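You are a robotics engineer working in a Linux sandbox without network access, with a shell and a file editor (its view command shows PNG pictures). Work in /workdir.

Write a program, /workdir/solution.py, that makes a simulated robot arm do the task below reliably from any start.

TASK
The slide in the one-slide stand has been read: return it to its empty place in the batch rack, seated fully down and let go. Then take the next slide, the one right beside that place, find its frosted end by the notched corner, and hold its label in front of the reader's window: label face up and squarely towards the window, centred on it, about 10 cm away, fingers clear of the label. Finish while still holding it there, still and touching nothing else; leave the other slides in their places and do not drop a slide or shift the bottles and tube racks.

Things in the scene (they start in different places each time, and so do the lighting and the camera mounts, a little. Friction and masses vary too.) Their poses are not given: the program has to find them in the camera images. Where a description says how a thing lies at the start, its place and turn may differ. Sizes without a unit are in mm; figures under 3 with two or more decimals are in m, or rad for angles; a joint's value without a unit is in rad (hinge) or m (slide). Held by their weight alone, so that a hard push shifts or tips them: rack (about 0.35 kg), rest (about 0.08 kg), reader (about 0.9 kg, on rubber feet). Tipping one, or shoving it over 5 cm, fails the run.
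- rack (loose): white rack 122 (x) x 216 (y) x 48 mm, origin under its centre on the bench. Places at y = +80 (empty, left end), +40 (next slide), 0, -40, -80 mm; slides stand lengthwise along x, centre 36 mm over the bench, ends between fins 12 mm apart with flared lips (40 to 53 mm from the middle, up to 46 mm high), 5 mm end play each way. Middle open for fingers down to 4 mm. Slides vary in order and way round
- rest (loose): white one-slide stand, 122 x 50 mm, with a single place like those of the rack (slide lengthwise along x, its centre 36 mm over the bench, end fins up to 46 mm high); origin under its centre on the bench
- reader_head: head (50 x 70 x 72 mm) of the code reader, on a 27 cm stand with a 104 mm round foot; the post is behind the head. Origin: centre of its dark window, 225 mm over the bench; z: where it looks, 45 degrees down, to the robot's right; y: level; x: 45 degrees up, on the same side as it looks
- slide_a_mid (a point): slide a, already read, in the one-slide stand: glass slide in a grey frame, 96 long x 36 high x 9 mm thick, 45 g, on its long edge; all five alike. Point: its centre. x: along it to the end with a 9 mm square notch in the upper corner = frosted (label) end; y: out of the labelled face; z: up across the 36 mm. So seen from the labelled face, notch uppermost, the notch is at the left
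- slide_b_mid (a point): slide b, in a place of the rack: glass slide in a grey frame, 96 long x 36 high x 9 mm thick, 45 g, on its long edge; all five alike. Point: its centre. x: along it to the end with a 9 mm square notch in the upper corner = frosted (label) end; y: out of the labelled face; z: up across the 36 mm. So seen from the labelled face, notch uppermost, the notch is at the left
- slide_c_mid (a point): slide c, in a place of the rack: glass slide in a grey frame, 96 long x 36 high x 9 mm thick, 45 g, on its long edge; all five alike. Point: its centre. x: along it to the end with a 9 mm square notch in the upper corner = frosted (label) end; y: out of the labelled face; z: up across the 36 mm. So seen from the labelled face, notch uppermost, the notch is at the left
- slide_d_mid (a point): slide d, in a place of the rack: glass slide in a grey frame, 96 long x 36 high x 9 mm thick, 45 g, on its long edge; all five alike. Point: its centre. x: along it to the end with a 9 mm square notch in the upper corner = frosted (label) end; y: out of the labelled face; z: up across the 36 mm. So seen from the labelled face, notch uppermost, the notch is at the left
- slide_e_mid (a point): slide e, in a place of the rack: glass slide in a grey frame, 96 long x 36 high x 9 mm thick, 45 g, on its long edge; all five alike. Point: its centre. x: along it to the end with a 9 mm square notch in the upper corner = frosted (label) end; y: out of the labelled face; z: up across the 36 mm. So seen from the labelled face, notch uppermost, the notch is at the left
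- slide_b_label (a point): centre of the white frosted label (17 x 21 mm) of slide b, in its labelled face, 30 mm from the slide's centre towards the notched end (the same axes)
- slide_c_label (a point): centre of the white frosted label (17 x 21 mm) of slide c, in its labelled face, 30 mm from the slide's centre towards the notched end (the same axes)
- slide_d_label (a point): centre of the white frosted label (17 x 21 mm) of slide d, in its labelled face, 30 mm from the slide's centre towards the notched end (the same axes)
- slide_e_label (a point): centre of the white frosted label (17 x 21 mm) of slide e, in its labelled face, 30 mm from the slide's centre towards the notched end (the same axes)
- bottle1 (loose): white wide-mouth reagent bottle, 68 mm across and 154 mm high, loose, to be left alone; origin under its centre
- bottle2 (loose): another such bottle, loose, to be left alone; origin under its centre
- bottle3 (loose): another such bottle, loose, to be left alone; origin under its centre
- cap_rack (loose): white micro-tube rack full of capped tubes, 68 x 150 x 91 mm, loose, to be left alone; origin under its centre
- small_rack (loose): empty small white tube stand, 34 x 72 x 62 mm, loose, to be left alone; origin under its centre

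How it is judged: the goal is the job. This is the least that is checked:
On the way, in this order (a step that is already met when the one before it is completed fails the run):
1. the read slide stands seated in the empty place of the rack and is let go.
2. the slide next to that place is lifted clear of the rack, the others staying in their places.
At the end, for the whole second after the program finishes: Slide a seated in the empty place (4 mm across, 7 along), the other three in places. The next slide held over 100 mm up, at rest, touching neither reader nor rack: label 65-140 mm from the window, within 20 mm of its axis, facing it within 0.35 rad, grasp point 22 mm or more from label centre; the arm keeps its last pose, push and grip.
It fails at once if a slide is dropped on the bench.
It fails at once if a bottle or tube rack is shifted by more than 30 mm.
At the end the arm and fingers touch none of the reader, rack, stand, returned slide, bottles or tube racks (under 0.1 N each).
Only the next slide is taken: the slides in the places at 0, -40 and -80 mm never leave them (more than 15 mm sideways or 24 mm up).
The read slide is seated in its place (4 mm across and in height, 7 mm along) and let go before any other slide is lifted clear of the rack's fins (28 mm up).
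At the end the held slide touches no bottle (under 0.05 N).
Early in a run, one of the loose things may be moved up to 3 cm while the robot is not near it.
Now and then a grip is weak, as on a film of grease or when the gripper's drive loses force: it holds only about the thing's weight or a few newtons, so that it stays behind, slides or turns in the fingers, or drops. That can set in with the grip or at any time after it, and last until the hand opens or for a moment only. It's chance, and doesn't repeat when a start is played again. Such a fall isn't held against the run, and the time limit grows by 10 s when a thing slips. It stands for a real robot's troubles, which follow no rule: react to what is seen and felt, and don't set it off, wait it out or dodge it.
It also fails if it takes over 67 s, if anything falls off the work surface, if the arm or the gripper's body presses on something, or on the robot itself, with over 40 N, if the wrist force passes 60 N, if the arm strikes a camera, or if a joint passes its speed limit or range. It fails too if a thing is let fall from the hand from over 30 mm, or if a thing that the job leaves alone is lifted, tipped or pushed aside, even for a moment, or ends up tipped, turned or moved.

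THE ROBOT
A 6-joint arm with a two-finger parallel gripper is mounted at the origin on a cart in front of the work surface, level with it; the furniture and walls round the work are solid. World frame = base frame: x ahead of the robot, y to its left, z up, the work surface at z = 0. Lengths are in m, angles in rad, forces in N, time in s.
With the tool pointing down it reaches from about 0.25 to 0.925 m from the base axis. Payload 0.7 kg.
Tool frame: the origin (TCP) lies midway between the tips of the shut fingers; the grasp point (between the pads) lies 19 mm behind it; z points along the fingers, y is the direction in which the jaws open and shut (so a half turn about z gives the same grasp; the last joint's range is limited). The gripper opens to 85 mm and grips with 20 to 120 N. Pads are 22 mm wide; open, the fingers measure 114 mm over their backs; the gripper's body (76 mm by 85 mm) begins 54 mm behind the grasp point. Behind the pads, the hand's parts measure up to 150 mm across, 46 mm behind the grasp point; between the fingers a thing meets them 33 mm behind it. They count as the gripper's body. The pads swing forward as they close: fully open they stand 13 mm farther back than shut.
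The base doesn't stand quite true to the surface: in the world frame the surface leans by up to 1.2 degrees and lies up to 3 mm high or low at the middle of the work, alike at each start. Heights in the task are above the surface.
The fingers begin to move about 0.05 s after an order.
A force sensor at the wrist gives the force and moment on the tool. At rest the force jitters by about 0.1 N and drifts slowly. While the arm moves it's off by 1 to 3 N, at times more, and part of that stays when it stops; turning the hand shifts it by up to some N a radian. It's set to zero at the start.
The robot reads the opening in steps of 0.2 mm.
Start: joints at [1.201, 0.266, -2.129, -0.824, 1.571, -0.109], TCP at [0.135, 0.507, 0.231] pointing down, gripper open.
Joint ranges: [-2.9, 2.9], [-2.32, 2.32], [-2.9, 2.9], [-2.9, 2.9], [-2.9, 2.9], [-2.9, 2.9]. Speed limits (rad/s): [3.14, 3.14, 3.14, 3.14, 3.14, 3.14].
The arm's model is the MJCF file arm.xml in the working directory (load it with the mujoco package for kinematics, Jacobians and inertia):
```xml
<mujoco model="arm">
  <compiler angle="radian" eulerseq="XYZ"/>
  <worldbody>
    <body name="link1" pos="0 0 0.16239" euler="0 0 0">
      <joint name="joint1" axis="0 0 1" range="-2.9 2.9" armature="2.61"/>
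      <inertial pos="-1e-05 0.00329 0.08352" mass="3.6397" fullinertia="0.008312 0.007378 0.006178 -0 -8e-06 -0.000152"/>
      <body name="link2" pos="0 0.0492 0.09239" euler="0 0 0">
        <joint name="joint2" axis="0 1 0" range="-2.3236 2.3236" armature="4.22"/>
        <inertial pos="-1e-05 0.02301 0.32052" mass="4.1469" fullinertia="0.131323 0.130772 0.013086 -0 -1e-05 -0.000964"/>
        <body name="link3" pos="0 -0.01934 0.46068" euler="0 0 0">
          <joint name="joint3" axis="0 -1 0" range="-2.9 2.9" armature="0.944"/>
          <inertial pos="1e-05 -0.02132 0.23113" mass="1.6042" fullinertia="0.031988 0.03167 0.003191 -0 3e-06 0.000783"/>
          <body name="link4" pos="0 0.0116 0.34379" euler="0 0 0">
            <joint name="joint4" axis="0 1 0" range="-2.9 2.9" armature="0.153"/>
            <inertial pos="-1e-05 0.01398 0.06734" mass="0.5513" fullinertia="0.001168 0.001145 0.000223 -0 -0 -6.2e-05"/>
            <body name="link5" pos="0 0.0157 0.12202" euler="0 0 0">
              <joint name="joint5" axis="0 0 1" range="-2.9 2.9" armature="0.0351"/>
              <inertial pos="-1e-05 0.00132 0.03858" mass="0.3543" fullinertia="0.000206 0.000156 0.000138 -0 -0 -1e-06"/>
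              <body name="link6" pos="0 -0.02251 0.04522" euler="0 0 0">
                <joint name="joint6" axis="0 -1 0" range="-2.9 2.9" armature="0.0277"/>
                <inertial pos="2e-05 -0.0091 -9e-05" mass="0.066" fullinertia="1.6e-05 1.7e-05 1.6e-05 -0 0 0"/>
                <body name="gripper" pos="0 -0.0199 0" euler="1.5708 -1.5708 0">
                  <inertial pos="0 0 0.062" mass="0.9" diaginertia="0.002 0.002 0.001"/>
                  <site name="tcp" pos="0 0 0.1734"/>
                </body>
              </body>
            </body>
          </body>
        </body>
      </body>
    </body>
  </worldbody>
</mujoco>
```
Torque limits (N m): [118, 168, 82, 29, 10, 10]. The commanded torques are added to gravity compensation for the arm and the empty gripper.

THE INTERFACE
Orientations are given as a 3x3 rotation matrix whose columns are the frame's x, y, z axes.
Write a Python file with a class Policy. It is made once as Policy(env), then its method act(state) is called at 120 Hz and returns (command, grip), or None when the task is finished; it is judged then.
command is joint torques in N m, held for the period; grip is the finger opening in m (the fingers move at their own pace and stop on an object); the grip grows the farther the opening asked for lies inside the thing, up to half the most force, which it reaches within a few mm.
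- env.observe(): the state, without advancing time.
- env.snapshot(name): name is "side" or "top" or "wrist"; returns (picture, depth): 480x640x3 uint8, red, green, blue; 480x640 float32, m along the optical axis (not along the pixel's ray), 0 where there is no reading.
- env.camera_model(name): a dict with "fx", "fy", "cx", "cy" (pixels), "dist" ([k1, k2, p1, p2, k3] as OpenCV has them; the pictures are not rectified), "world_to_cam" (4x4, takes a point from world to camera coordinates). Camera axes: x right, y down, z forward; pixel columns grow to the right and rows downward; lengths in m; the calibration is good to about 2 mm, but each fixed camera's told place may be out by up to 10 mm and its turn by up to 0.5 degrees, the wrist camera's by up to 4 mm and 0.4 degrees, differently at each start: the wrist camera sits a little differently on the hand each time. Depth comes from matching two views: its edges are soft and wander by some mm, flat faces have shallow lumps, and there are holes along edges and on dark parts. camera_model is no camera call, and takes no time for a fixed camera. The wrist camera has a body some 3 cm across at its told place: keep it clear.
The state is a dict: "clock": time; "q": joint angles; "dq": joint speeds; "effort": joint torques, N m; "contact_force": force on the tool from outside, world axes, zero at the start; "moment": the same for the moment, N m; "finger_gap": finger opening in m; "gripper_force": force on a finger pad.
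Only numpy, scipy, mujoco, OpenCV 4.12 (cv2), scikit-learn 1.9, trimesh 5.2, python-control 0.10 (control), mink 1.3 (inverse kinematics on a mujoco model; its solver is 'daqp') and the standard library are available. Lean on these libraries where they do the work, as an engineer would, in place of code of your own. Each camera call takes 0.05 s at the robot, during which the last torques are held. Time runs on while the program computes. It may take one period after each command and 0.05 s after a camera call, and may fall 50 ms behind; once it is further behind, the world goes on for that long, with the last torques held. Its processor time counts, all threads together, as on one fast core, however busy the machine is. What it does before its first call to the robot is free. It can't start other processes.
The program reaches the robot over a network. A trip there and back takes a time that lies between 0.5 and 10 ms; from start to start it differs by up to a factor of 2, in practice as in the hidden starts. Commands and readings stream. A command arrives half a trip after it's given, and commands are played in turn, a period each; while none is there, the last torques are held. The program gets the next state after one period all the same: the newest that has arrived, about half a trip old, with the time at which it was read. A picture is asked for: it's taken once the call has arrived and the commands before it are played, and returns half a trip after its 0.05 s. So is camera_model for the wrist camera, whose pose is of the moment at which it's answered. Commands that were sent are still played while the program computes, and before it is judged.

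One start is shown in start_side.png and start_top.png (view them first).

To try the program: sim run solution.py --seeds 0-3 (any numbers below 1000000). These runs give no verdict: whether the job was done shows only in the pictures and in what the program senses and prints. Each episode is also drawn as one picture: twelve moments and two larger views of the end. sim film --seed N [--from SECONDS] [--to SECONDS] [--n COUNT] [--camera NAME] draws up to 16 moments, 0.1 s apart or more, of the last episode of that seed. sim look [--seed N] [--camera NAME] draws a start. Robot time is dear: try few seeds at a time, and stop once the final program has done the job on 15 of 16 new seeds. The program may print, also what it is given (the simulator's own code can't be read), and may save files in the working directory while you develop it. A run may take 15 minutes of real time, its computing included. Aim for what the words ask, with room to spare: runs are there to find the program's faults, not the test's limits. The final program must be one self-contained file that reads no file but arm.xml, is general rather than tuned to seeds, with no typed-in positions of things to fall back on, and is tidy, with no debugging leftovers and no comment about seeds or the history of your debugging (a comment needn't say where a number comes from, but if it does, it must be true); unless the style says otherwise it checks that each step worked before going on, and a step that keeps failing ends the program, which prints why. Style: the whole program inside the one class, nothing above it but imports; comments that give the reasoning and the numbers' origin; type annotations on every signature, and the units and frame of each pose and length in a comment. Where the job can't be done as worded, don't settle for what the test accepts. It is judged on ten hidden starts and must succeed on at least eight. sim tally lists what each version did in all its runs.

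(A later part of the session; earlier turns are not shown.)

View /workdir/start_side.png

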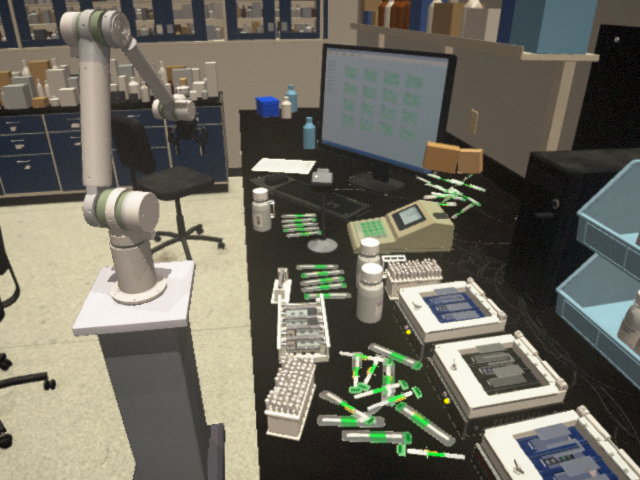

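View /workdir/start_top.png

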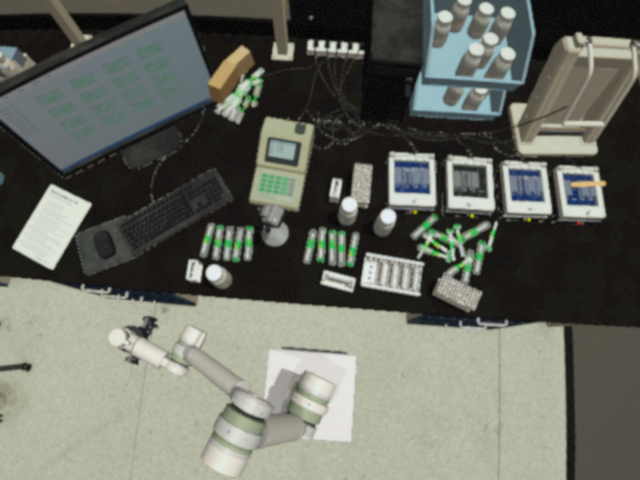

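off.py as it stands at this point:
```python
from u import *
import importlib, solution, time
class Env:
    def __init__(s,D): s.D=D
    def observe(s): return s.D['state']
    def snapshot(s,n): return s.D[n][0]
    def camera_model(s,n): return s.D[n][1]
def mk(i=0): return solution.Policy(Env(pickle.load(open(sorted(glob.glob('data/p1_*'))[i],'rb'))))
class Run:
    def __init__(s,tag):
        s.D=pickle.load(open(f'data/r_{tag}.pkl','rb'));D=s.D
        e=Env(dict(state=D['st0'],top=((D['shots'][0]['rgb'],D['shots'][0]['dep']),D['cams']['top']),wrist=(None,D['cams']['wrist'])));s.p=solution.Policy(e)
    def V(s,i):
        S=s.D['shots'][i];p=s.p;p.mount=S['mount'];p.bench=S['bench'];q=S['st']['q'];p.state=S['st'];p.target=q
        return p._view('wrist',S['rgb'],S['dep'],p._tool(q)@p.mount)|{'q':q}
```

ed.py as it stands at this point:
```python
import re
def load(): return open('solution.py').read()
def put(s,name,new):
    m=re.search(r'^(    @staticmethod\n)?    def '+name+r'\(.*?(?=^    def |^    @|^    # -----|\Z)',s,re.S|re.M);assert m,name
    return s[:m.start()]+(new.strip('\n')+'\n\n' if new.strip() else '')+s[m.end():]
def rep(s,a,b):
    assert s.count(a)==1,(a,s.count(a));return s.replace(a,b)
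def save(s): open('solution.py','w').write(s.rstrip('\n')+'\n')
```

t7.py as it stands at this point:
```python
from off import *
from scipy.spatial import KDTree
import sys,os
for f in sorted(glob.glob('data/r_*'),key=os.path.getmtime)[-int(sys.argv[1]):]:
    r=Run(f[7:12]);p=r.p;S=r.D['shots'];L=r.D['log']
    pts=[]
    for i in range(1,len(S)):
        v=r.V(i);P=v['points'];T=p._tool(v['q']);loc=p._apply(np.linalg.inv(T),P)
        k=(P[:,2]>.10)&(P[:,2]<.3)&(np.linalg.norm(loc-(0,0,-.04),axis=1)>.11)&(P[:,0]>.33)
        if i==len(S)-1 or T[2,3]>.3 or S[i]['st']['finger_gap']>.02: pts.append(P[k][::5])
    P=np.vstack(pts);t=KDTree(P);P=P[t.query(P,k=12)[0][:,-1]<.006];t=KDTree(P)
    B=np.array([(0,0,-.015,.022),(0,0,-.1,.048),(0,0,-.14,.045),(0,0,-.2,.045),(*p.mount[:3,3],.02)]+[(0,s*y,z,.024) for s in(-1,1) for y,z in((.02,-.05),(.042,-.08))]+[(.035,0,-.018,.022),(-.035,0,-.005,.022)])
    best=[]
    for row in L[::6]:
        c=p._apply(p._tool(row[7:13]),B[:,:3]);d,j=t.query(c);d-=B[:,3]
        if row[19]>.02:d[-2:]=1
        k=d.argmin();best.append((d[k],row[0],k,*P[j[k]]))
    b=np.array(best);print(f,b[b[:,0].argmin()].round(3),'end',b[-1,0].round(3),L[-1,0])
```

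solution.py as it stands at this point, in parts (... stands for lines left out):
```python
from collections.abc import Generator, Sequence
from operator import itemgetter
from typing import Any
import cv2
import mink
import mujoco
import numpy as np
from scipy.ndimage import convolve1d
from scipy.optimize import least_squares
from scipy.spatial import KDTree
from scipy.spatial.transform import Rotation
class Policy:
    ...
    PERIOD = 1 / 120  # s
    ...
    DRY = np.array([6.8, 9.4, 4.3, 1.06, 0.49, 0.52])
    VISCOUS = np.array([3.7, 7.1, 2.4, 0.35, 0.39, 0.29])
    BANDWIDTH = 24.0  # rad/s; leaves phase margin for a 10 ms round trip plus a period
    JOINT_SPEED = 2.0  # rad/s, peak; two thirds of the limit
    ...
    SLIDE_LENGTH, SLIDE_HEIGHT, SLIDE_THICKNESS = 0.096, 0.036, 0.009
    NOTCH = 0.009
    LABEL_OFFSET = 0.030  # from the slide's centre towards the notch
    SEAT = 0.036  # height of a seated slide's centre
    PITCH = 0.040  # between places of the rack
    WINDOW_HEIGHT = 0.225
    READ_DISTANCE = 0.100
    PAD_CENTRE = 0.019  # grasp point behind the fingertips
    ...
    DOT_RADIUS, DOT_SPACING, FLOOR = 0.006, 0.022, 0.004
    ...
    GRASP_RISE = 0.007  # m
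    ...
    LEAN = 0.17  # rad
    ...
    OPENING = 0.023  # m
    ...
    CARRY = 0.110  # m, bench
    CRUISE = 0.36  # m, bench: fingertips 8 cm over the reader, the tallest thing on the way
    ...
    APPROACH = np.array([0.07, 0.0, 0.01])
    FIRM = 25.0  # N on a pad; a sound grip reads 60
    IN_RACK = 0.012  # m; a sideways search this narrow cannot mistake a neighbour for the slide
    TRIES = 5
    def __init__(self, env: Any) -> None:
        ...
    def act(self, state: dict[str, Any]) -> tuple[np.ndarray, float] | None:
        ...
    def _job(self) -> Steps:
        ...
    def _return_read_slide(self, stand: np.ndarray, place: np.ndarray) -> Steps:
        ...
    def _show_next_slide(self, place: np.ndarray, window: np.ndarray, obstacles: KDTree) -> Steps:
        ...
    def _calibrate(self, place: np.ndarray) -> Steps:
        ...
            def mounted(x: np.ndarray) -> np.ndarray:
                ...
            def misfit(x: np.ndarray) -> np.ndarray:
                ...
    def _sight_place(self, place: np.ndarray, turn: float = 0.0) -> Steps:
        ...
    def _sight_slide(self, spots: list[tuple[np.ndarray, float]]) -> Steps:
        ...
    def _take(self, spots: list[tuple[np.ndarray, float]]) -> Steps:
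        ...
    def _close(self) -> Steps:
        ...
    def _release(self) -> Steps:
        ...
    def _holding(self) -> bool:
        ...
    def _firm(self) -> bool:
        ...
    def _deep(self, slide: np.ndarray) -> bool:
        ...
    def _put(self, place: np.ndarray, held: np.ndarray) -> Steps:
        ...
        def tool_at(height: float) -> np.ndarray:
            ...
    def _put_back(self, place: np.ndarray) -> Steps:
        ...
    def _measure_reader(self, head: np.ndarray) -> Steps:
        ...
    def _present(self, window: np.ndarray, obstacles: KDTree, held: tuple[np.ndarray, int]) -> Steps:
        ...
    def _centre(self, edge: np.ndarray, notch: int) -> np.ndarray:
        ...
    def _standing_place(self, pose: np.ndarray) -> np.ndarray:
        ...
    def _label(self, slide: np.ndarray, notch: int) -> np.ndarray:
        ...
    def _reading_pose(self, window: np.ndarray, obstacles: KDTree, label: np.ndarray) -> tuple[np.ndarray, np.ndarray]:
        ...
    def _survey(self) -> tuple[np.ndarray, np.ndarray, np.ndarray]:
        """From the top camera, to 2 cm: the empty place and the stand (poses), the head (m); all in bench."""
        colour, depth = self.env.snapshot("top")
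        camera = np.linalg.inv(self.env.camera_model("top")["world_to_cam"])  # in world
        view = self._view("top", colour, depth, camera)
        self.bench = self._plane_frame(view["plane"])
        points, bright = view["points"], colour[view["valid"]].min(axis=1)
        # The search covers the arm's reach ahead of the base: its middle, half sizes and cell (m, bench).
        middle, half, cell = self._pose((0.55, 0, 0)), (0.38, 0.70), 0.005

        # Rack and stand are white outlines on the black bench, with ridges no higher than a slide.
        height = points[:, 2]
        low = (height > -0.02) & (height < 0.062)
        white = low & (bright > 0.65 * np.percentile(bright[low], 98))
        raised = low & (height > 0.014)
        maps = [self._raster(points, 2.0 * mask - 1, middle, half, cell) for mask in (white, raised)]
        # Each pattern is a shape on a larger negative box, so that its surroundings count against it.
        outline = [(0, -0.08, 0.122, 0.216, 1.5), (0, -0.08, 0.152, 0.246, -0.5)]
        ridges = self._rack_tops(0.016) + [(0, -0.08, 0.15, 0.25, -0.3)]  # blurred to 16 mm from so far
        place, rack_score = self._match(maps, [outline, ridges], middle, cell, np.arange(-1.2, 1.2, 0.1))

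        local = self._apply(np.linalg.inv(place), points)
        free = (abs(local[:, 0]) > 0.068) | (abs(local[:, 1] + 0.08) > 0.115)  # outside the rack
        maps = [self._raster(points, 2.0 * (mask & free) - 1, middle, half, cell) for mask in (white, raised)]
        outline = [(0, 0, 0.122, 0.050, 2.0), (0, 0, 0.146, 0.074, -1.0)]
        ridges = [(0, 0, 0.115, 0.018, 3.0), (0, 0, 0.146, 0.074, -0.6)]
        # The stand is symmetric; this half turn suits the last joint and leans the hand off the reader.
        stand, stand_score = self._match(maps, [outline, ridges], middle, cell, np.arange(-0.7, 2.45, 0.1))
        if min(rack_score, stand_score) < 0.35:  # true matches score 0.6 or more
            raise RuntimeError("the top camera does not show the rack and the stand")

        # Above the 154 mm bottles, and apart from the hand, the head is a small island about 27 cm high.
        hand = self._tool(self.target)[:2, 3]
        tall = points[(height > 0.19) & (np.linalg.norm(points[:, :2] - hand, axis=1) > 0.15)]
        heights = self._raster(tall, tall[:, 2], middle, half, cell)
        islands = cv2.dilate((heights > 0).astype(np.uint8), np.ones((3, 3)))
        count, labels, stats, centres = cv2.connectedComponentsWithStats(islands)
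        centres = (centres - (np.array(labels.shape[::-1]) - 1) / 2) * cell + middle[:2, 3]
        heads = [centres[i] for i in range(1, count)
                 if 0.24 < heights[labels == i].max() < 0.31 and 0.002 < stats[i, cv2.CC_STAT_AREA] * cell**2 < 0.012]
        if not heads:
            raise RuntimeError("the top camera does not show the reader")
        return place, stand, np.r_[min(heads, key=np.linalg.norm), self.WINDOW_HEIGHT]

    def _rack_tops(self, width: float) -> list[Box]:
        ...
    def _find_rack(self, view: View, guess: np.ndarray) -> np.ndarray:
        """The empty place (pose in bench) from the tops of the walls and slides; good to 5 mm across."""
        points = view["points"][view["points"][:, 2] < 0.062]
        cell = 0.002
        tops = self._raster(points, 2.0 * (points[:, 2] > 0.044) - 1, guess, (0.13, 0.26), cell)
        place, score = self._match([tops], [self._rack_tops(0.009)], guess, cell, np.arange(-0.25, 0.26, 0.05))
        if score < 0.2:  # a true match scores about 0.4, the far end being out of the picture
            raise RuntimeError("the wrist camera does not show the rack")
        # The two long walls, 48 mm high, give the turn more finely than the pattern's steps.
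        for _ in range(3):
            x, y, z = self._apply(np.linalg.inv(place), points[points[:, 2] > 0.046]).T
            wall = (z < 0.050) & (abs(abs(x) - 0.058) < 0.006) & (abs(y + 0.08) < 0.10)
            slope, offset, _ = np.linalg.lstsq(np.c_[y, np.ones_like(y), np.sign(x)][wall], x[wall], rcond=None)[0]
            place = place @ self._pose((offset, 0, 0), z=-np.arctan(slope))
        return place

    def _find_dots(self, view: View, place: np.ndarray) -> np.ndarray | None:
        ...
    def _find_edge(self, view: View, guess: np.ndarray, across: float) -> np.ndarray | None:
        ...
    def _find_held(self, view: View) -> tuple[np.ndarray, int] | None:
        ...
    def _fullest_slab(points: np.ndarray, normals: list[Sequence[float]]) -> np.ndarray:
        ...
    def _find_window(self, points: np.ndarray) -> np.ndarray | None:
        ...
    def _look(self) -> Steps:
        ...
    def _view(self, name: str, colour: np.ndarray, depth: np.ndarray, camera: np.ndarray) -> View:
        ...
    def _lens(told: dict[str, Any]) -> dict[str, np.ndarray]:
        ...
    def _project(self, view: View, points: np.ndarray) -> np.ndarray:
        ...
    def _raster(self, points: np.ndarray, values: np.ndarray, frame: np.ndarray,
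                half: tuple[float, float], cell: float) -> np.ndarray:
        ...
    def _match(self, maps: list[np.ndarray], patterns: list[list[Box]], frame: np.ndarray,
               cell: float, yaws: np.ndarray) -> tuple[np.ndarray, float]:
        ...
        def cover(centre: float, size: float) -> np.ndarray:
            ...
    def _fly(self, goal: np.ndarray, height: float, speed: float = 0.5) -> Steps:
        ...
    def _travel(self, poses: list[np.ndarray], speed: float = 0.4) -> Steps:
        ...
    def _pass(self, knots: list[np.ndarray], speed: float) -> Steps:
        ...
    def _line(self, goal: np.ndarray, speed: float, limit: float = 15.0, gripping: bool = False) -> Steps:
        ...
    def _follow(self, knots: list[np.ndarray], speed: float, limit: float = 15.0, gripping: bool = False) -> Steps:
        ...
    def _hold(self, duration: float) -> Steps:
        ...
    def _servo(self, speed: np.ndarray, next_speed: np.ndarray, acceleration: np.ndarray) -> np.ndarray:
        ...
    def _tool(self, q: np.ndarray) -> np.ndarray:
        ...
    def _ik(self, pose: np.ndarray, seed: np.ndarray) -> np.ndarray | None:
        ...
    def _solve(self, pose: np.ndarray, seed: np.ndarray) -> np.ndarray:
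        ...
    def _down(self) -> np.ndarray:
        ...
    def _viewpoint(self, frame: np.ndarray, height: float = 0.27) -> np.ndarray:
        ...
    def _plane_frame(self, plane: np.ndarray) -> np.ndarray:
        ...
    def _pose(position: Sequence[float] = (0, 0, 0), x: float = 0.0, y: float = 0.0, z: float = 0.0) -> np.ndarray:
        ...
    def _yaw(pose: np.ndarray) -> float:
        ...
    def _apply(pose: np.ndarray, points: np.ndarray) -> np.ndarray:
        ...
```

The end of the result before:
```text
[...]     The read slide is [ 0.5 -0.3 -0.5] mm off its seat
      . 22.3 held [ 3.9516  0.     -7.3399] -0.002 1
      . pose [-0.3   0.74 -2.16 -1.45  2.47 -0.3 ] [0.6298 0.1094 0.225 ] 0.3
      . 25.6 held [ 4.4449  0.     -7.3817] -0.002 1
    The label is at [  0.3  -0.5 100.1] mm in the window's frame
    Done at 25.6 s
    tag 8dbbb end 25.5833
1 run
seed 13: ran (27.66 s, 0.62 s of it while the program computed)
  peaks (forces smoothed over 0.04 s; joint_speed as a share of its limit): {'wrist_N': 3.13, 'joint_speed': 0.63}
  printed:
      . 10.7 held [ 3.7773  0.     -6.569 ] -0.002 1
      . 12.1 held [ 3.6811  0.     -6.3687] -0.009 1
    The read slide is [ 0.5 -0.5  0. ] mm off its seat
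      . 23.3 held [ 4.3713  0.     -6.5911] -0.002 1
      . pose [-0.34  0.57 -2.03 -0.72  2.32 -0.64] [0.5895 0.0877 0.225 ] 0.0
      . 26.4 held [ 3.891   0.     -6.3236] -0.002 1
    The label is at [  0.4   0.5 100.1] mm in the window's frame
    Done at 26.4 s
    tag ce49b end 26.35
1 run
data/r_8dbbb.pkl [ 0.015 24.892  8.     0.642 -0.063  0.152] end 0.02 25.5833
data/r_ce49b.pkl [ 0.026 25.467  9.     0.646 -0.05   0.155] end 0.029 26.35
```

```bash
cd /workdir; cat > t9.py <<'E'
from off import *
ims=[]
for f in sorted(glob.glob('data/r_*')):
    r=Run(f[7:12]);p=r.p;sc=[];m0=p._match
    def mm(maps,pat,frame,cell,yaws):
        x=m0(maps,pat,frame,cell,yaws)
        if cell==.005:
            H,W=maps[0].shape;Y,X=np.mgrid[:H,:W];P=np.dstack([(X-(W-1)/2)*cell+.55,(Y-(H-1)/2)*cell,X*0]);l=p._apply(np.linalg.inv(x[0]),P)
            k=(abs(l[...,0])<.07)&(abs(l[...,1]+.08)<.115) if not sc else (abs(l[...,0])<.07)&(abs(l[...,1])<.035)
            y=m0([np.where(k,-1,m).astype(np.float32) for m in maps],pat,frame,cell,yaws);sc.append((round(x[1],2),round(y[1],2),y[0][:2,3].round(2).tolist()))
            if f[7:12]=='76467' and len(sc)==1: ims.append(cv2.resize(cv2.cvtColor(((np.hstack(maps)+1)*127).astype(np.uint8),8),(640,480)))
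        elif f[7:12]=='922be': ims.append(cv2.resize(cv2.cvtColor(((maps[0]+1)*127).astype(np.uint8),8),(640,480)))
        return x
    p._match=mm;a,b,c=p._survey();print(f[7:12],sc)
    if f[7:12]=='76467':ims.append(r.D['shots'][0]['rgb'][...,::-1])
    if f[7:12]=='922be':v=r.V(1);p._find_rack(v,a);ims.append(v['colour'][...,::-1]);print(v['plane'])
cv2.imwrite('pics/a.png',np.vstack([np.hstack(ims[:2]),np.hstack(ims[2:4])]))
E
python t9.py
```

View /workdir/pics/a.png

```text
09252 [(0.63, 0.23, [0.78, 0.29]), (0.72, 0.41, [0.79, -0.02])]
221e9 [(0.63, 0.04, [0.76, 0.29]), (0.75, 0.5, [0.76, -0.04])]
24b10 [(0.79, 0.15, [0.75, 0.29]), (0.86, 0.42, [0.76, -0.02])]
3978d [(0.59, 0.28, [0.75, 0.26]), (0.74, 0.54, [0.77, -0.04])]
44f1a [(0.63, 0.21, [0.76, 0.28]), (0.67, 0.38, [0.76, -0.05])]
56178 [(0.64, 0.21, [0.76, 0.26]), (0.79, 0.45, [0.76, -0.04])]
6c9fd [(0.57, 0.22, [0.76, 0.28]), (0.74, 0.44, [0.7, 0.16])]
76467 [(0.49, 0.15, [0.76, 0.28]), (0.81, 0.45, [0.45, 0.53])]
793de [(0.8, 0.22, [0.76, 0.27]), (0.8, 0.44, [0.77, -0.04])]
8dbbb [(0.78, 0.06, [0.76, 0.26]), (0.78, 0.43, [0.78, -0.04])]
922be [(0.78, 0.19, [0.76, 0.28]), (0.84, 0.53, [0.43, 0.44])]
[-0.0023 -0.0042  0.0039]
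92a30 [(0.71, 0.2, [0.76, 0.28]), (0.72, 0.45, [0.42, 0.5])]
af03c [(0.64, 0.27, [0.75, 0.28]), (0.76, 0.46, [0.75, -0.03])]
b0fc9 [(0.67, 0.25, [0.76, 0.29]), (0.77, 0.46, [0.76, -0.02])]
b2aac [(0.76, 0.22, [0.76, 0.26]), (0.79, 0.47, [0.78, -0.04])]
c49af [(0.7, 0.26, [0.76, 0.28]), (0.83, 0.45, [0.76, -0.05])]
c90b0 [(0.71, 0.14, [0.78, 0.29]), (0.74, 0.45, [0.78, -0.04])]
ce49b [(0.67, 0.02, [0.17, 0.23]), (0.78, 0.42, [0.78, -0.04])]
cf356 [(0.68, 0.18, [0.76, 0.28]), (0.82, 0.49, [0.78, -0.04])]
cf4e9 [(0.69, 0.3, [0.77, 0.27]), (0.74, 0.42, [0.79, -0.04])]
e418b [(0.66, 0.28, [0.77, 0.28]), (0.8, 0.5, [0.78, -0.04])]
f3923 [(0.62, 0.13, [0.76, 0.26]), (0.71, 0.45, [0.77, -0.04])]
```

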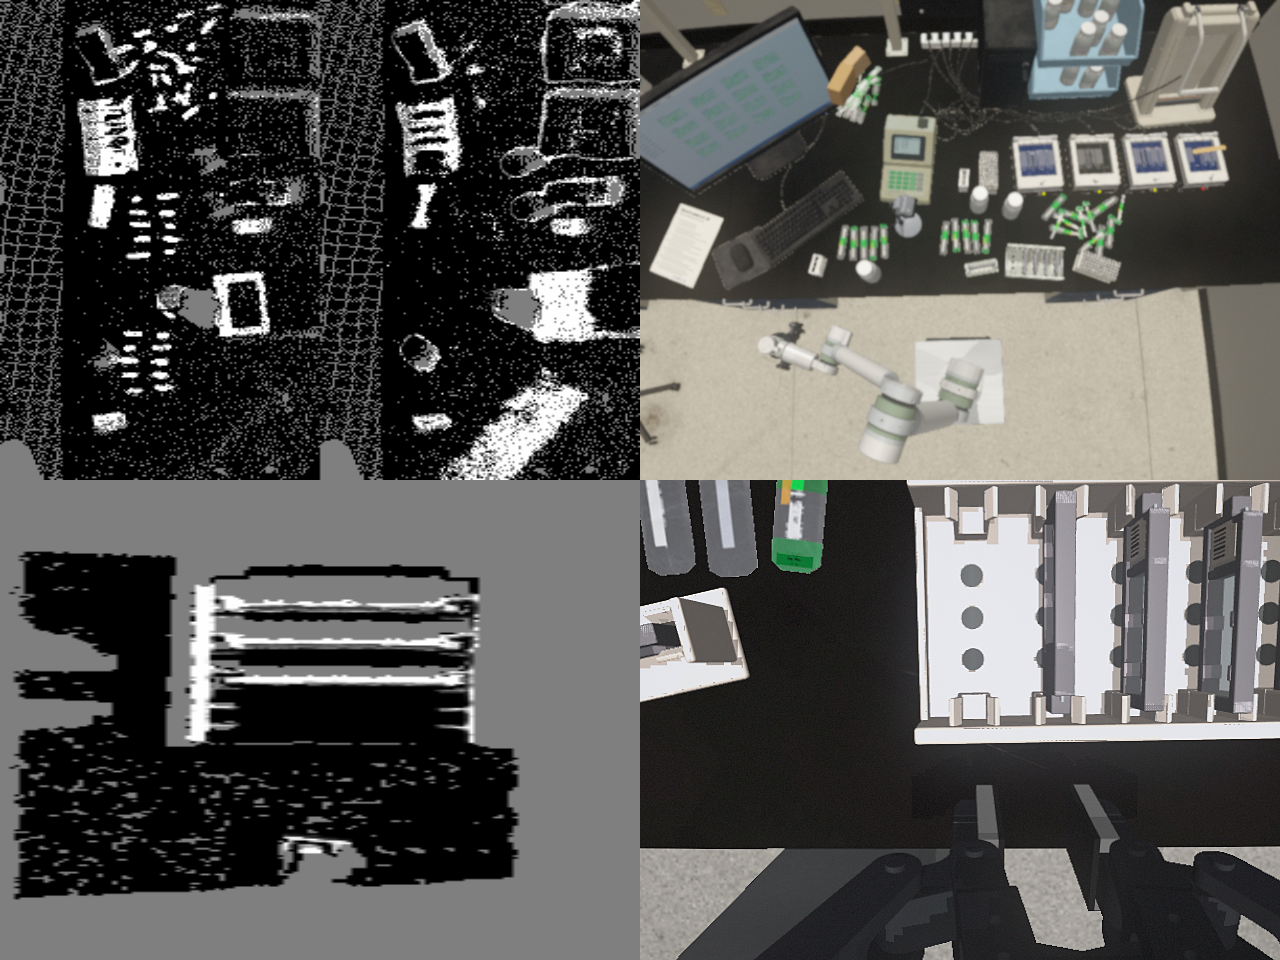

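```bash
cd /workdir; python - <<'E'
from ed import *
s=load()
s=rep(s,'''        # The two long walls, 48 mm high, give the turn more finely than the pattern's steps.
''','''        # The long walls, 48 mm high and 57 mm out, give the turn more finely than the pattern's steps.
''')
s=rep(s,'''            wall = (z < 0.050) & (abs(abs(x) - 0.058) < 0.006) & (abs(y + 0.08) < 0.10)
            slope, offset, _ = np.linalg.lstsq(np.c_[y, np.ones_like(y), np.sign(x)][wall], x[wall], rcond=None)[0]
''','''            x = x - 0.057 * np.sign(x)
            wall = (z < 0.050) & (abs(x - 0.001) < 0.006) & (abs(y + 0.08) < 0.10)
            slope, offset = np.linalg.lstsq(np.c_[y, np.ones_like(y)][wall], x[wall], rcond=None)[0]
'''.replace("x - 0.001","x"))
s=rep(s,"if score < 0.2:  # a true match scores about 0.4, the far end being out of the picture","if score < 0.1:  # a true match scores about 0.4, and less with a wall out of the picture")
s=rep(s,"true matches score 0.6 or more","true matches score about 0.5 or more")
save(s)
E
cat > inj2.py <<'E'

_Log = Policy
class Policy(_Log):
    def _survey(s):
        a, b, c = super()._survey(); k = s.k = int(abs(s.E.cams['top']['world_to_cam'][0, 3]) * 1e5) % 4
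        d = np.array([(-.03, .03, 0), (.03, .03, 0), (-.03, -.03, 0), (.03, -.03, 0)][KK])
        print('offset', d); return s._pose(d) @ a, s._pose(d * (-1, -1, 0)) @ b, c + d
    def _find_rack(s, v, g):
        r = super()._find_rack(v, g); print('  rack', r[:2, 3], round(s._yaw(r), 3)); return r
E
for k in 0 1 3; do (cat solution.py tail.py; echo "KK=$k"; cat inj2.py) > devinj.py; sim run devinj.py --seeds $((30+k)) | grep -vE "drawn|held|printed"; done; python t7.py 3
```

```text
seed 30: ran (29.22 s, 1.03 s of it while the program computed)
  peaks (forces smoothed over 0.04 s; joint_speed as a share of its limit): {'wrist_N': 3.55, 'joint_speed': 0.64}
    offset [-0.03  0.03  0.  ]
      rack [ 0.4625 -0.1969] -0.166
      rack [ 0.4616 -0.1967] -0.162
      rack [ 0.465  -0.1978] -0.165
      rack [ 0.4637 -0.1971] -0.162
    The read slide is [ 0.5 -0.2 -0.3] mm off its seat
      . pose [-0.18  0.49 -2.09 -0.54  2.24  2.59] [0.5293 0.174  0.225 ] 0.0
    The label is at [ -0.    0.2 100.1] mm in the window's frame
    Done at 27.9 s
    tag e765e end 27.9167
1 run
seed 31: ran (28.57 s, 0.89 s of it while the program computed)
  peaks (forces smoothed over 0.04 s; joint_speed as a share of its limit): {'wrist_N': 4.45, 'joint_speed': 0.64}
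    offset [0.03 0.03 0.  ]
      rack [ 0.4187 -0.207 ] 0.147
      rack [ 0.4181 -0.207 ] 0.156
      rack [ 0.4208 -0.1995] 0.152
      rack [ 0.4159 -0.2043] 0.157
    The read slide is [ 0.5 -0.4 -0.4] mm off its seat
      . pose [-0.34  0.52 -2.36 -1.14  2.36 -0.44] [0.5264 0.1173 0.225 ] 0.0
    The label is at [  0.2   0.1 100.1] mm in the window's frame
    Done at 27.3 s
    tag 5fe27 end 27.2583
1 run
seed 33: ran (28.25 s, 0.78 s of it while the program computed)
  peaks (forces smoothed over 0.04 s; joint_speed as a share of its limit): {'wrist_N': 8.68, 'joint_speed': 0.63}
    offset [ 0.03 -0.03  0.  ]
      rack [ 0.4719 -0.1961] -0.1
      rack [ 0.4716 -0.198 ] -0.1
      rack [ 0.4706 -0.1919] -0.101
      rack [ 0.4682 -0.1974] -0.099
    The read slide is [ 0.5 -0.3 -0.2] mm off its seat
      . pose [-0.21  0.81 -2.59 -2.16  2.33  0.26] [0.5368 0.1605 0.225 ] 0.0
    The label is at [  0.2   0.2 100. ] mm in the window's frame
    Done at 26.9 s
    tag ffb67 end 26.95
1 run
data/r_e765e.pkl [ 0.057 27.833  8.     0.519  0.159  0.245] end 0.057 27.9167
data/r_5fe27.pkl [ 0.06  27.225  6.     0.513  0.101  0.244] end 0.06 27.2583
data/r_ffb67.pkl [ 0.059 26.925  6.     0.503  0.158  0.249] end 0.059 26.95
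```

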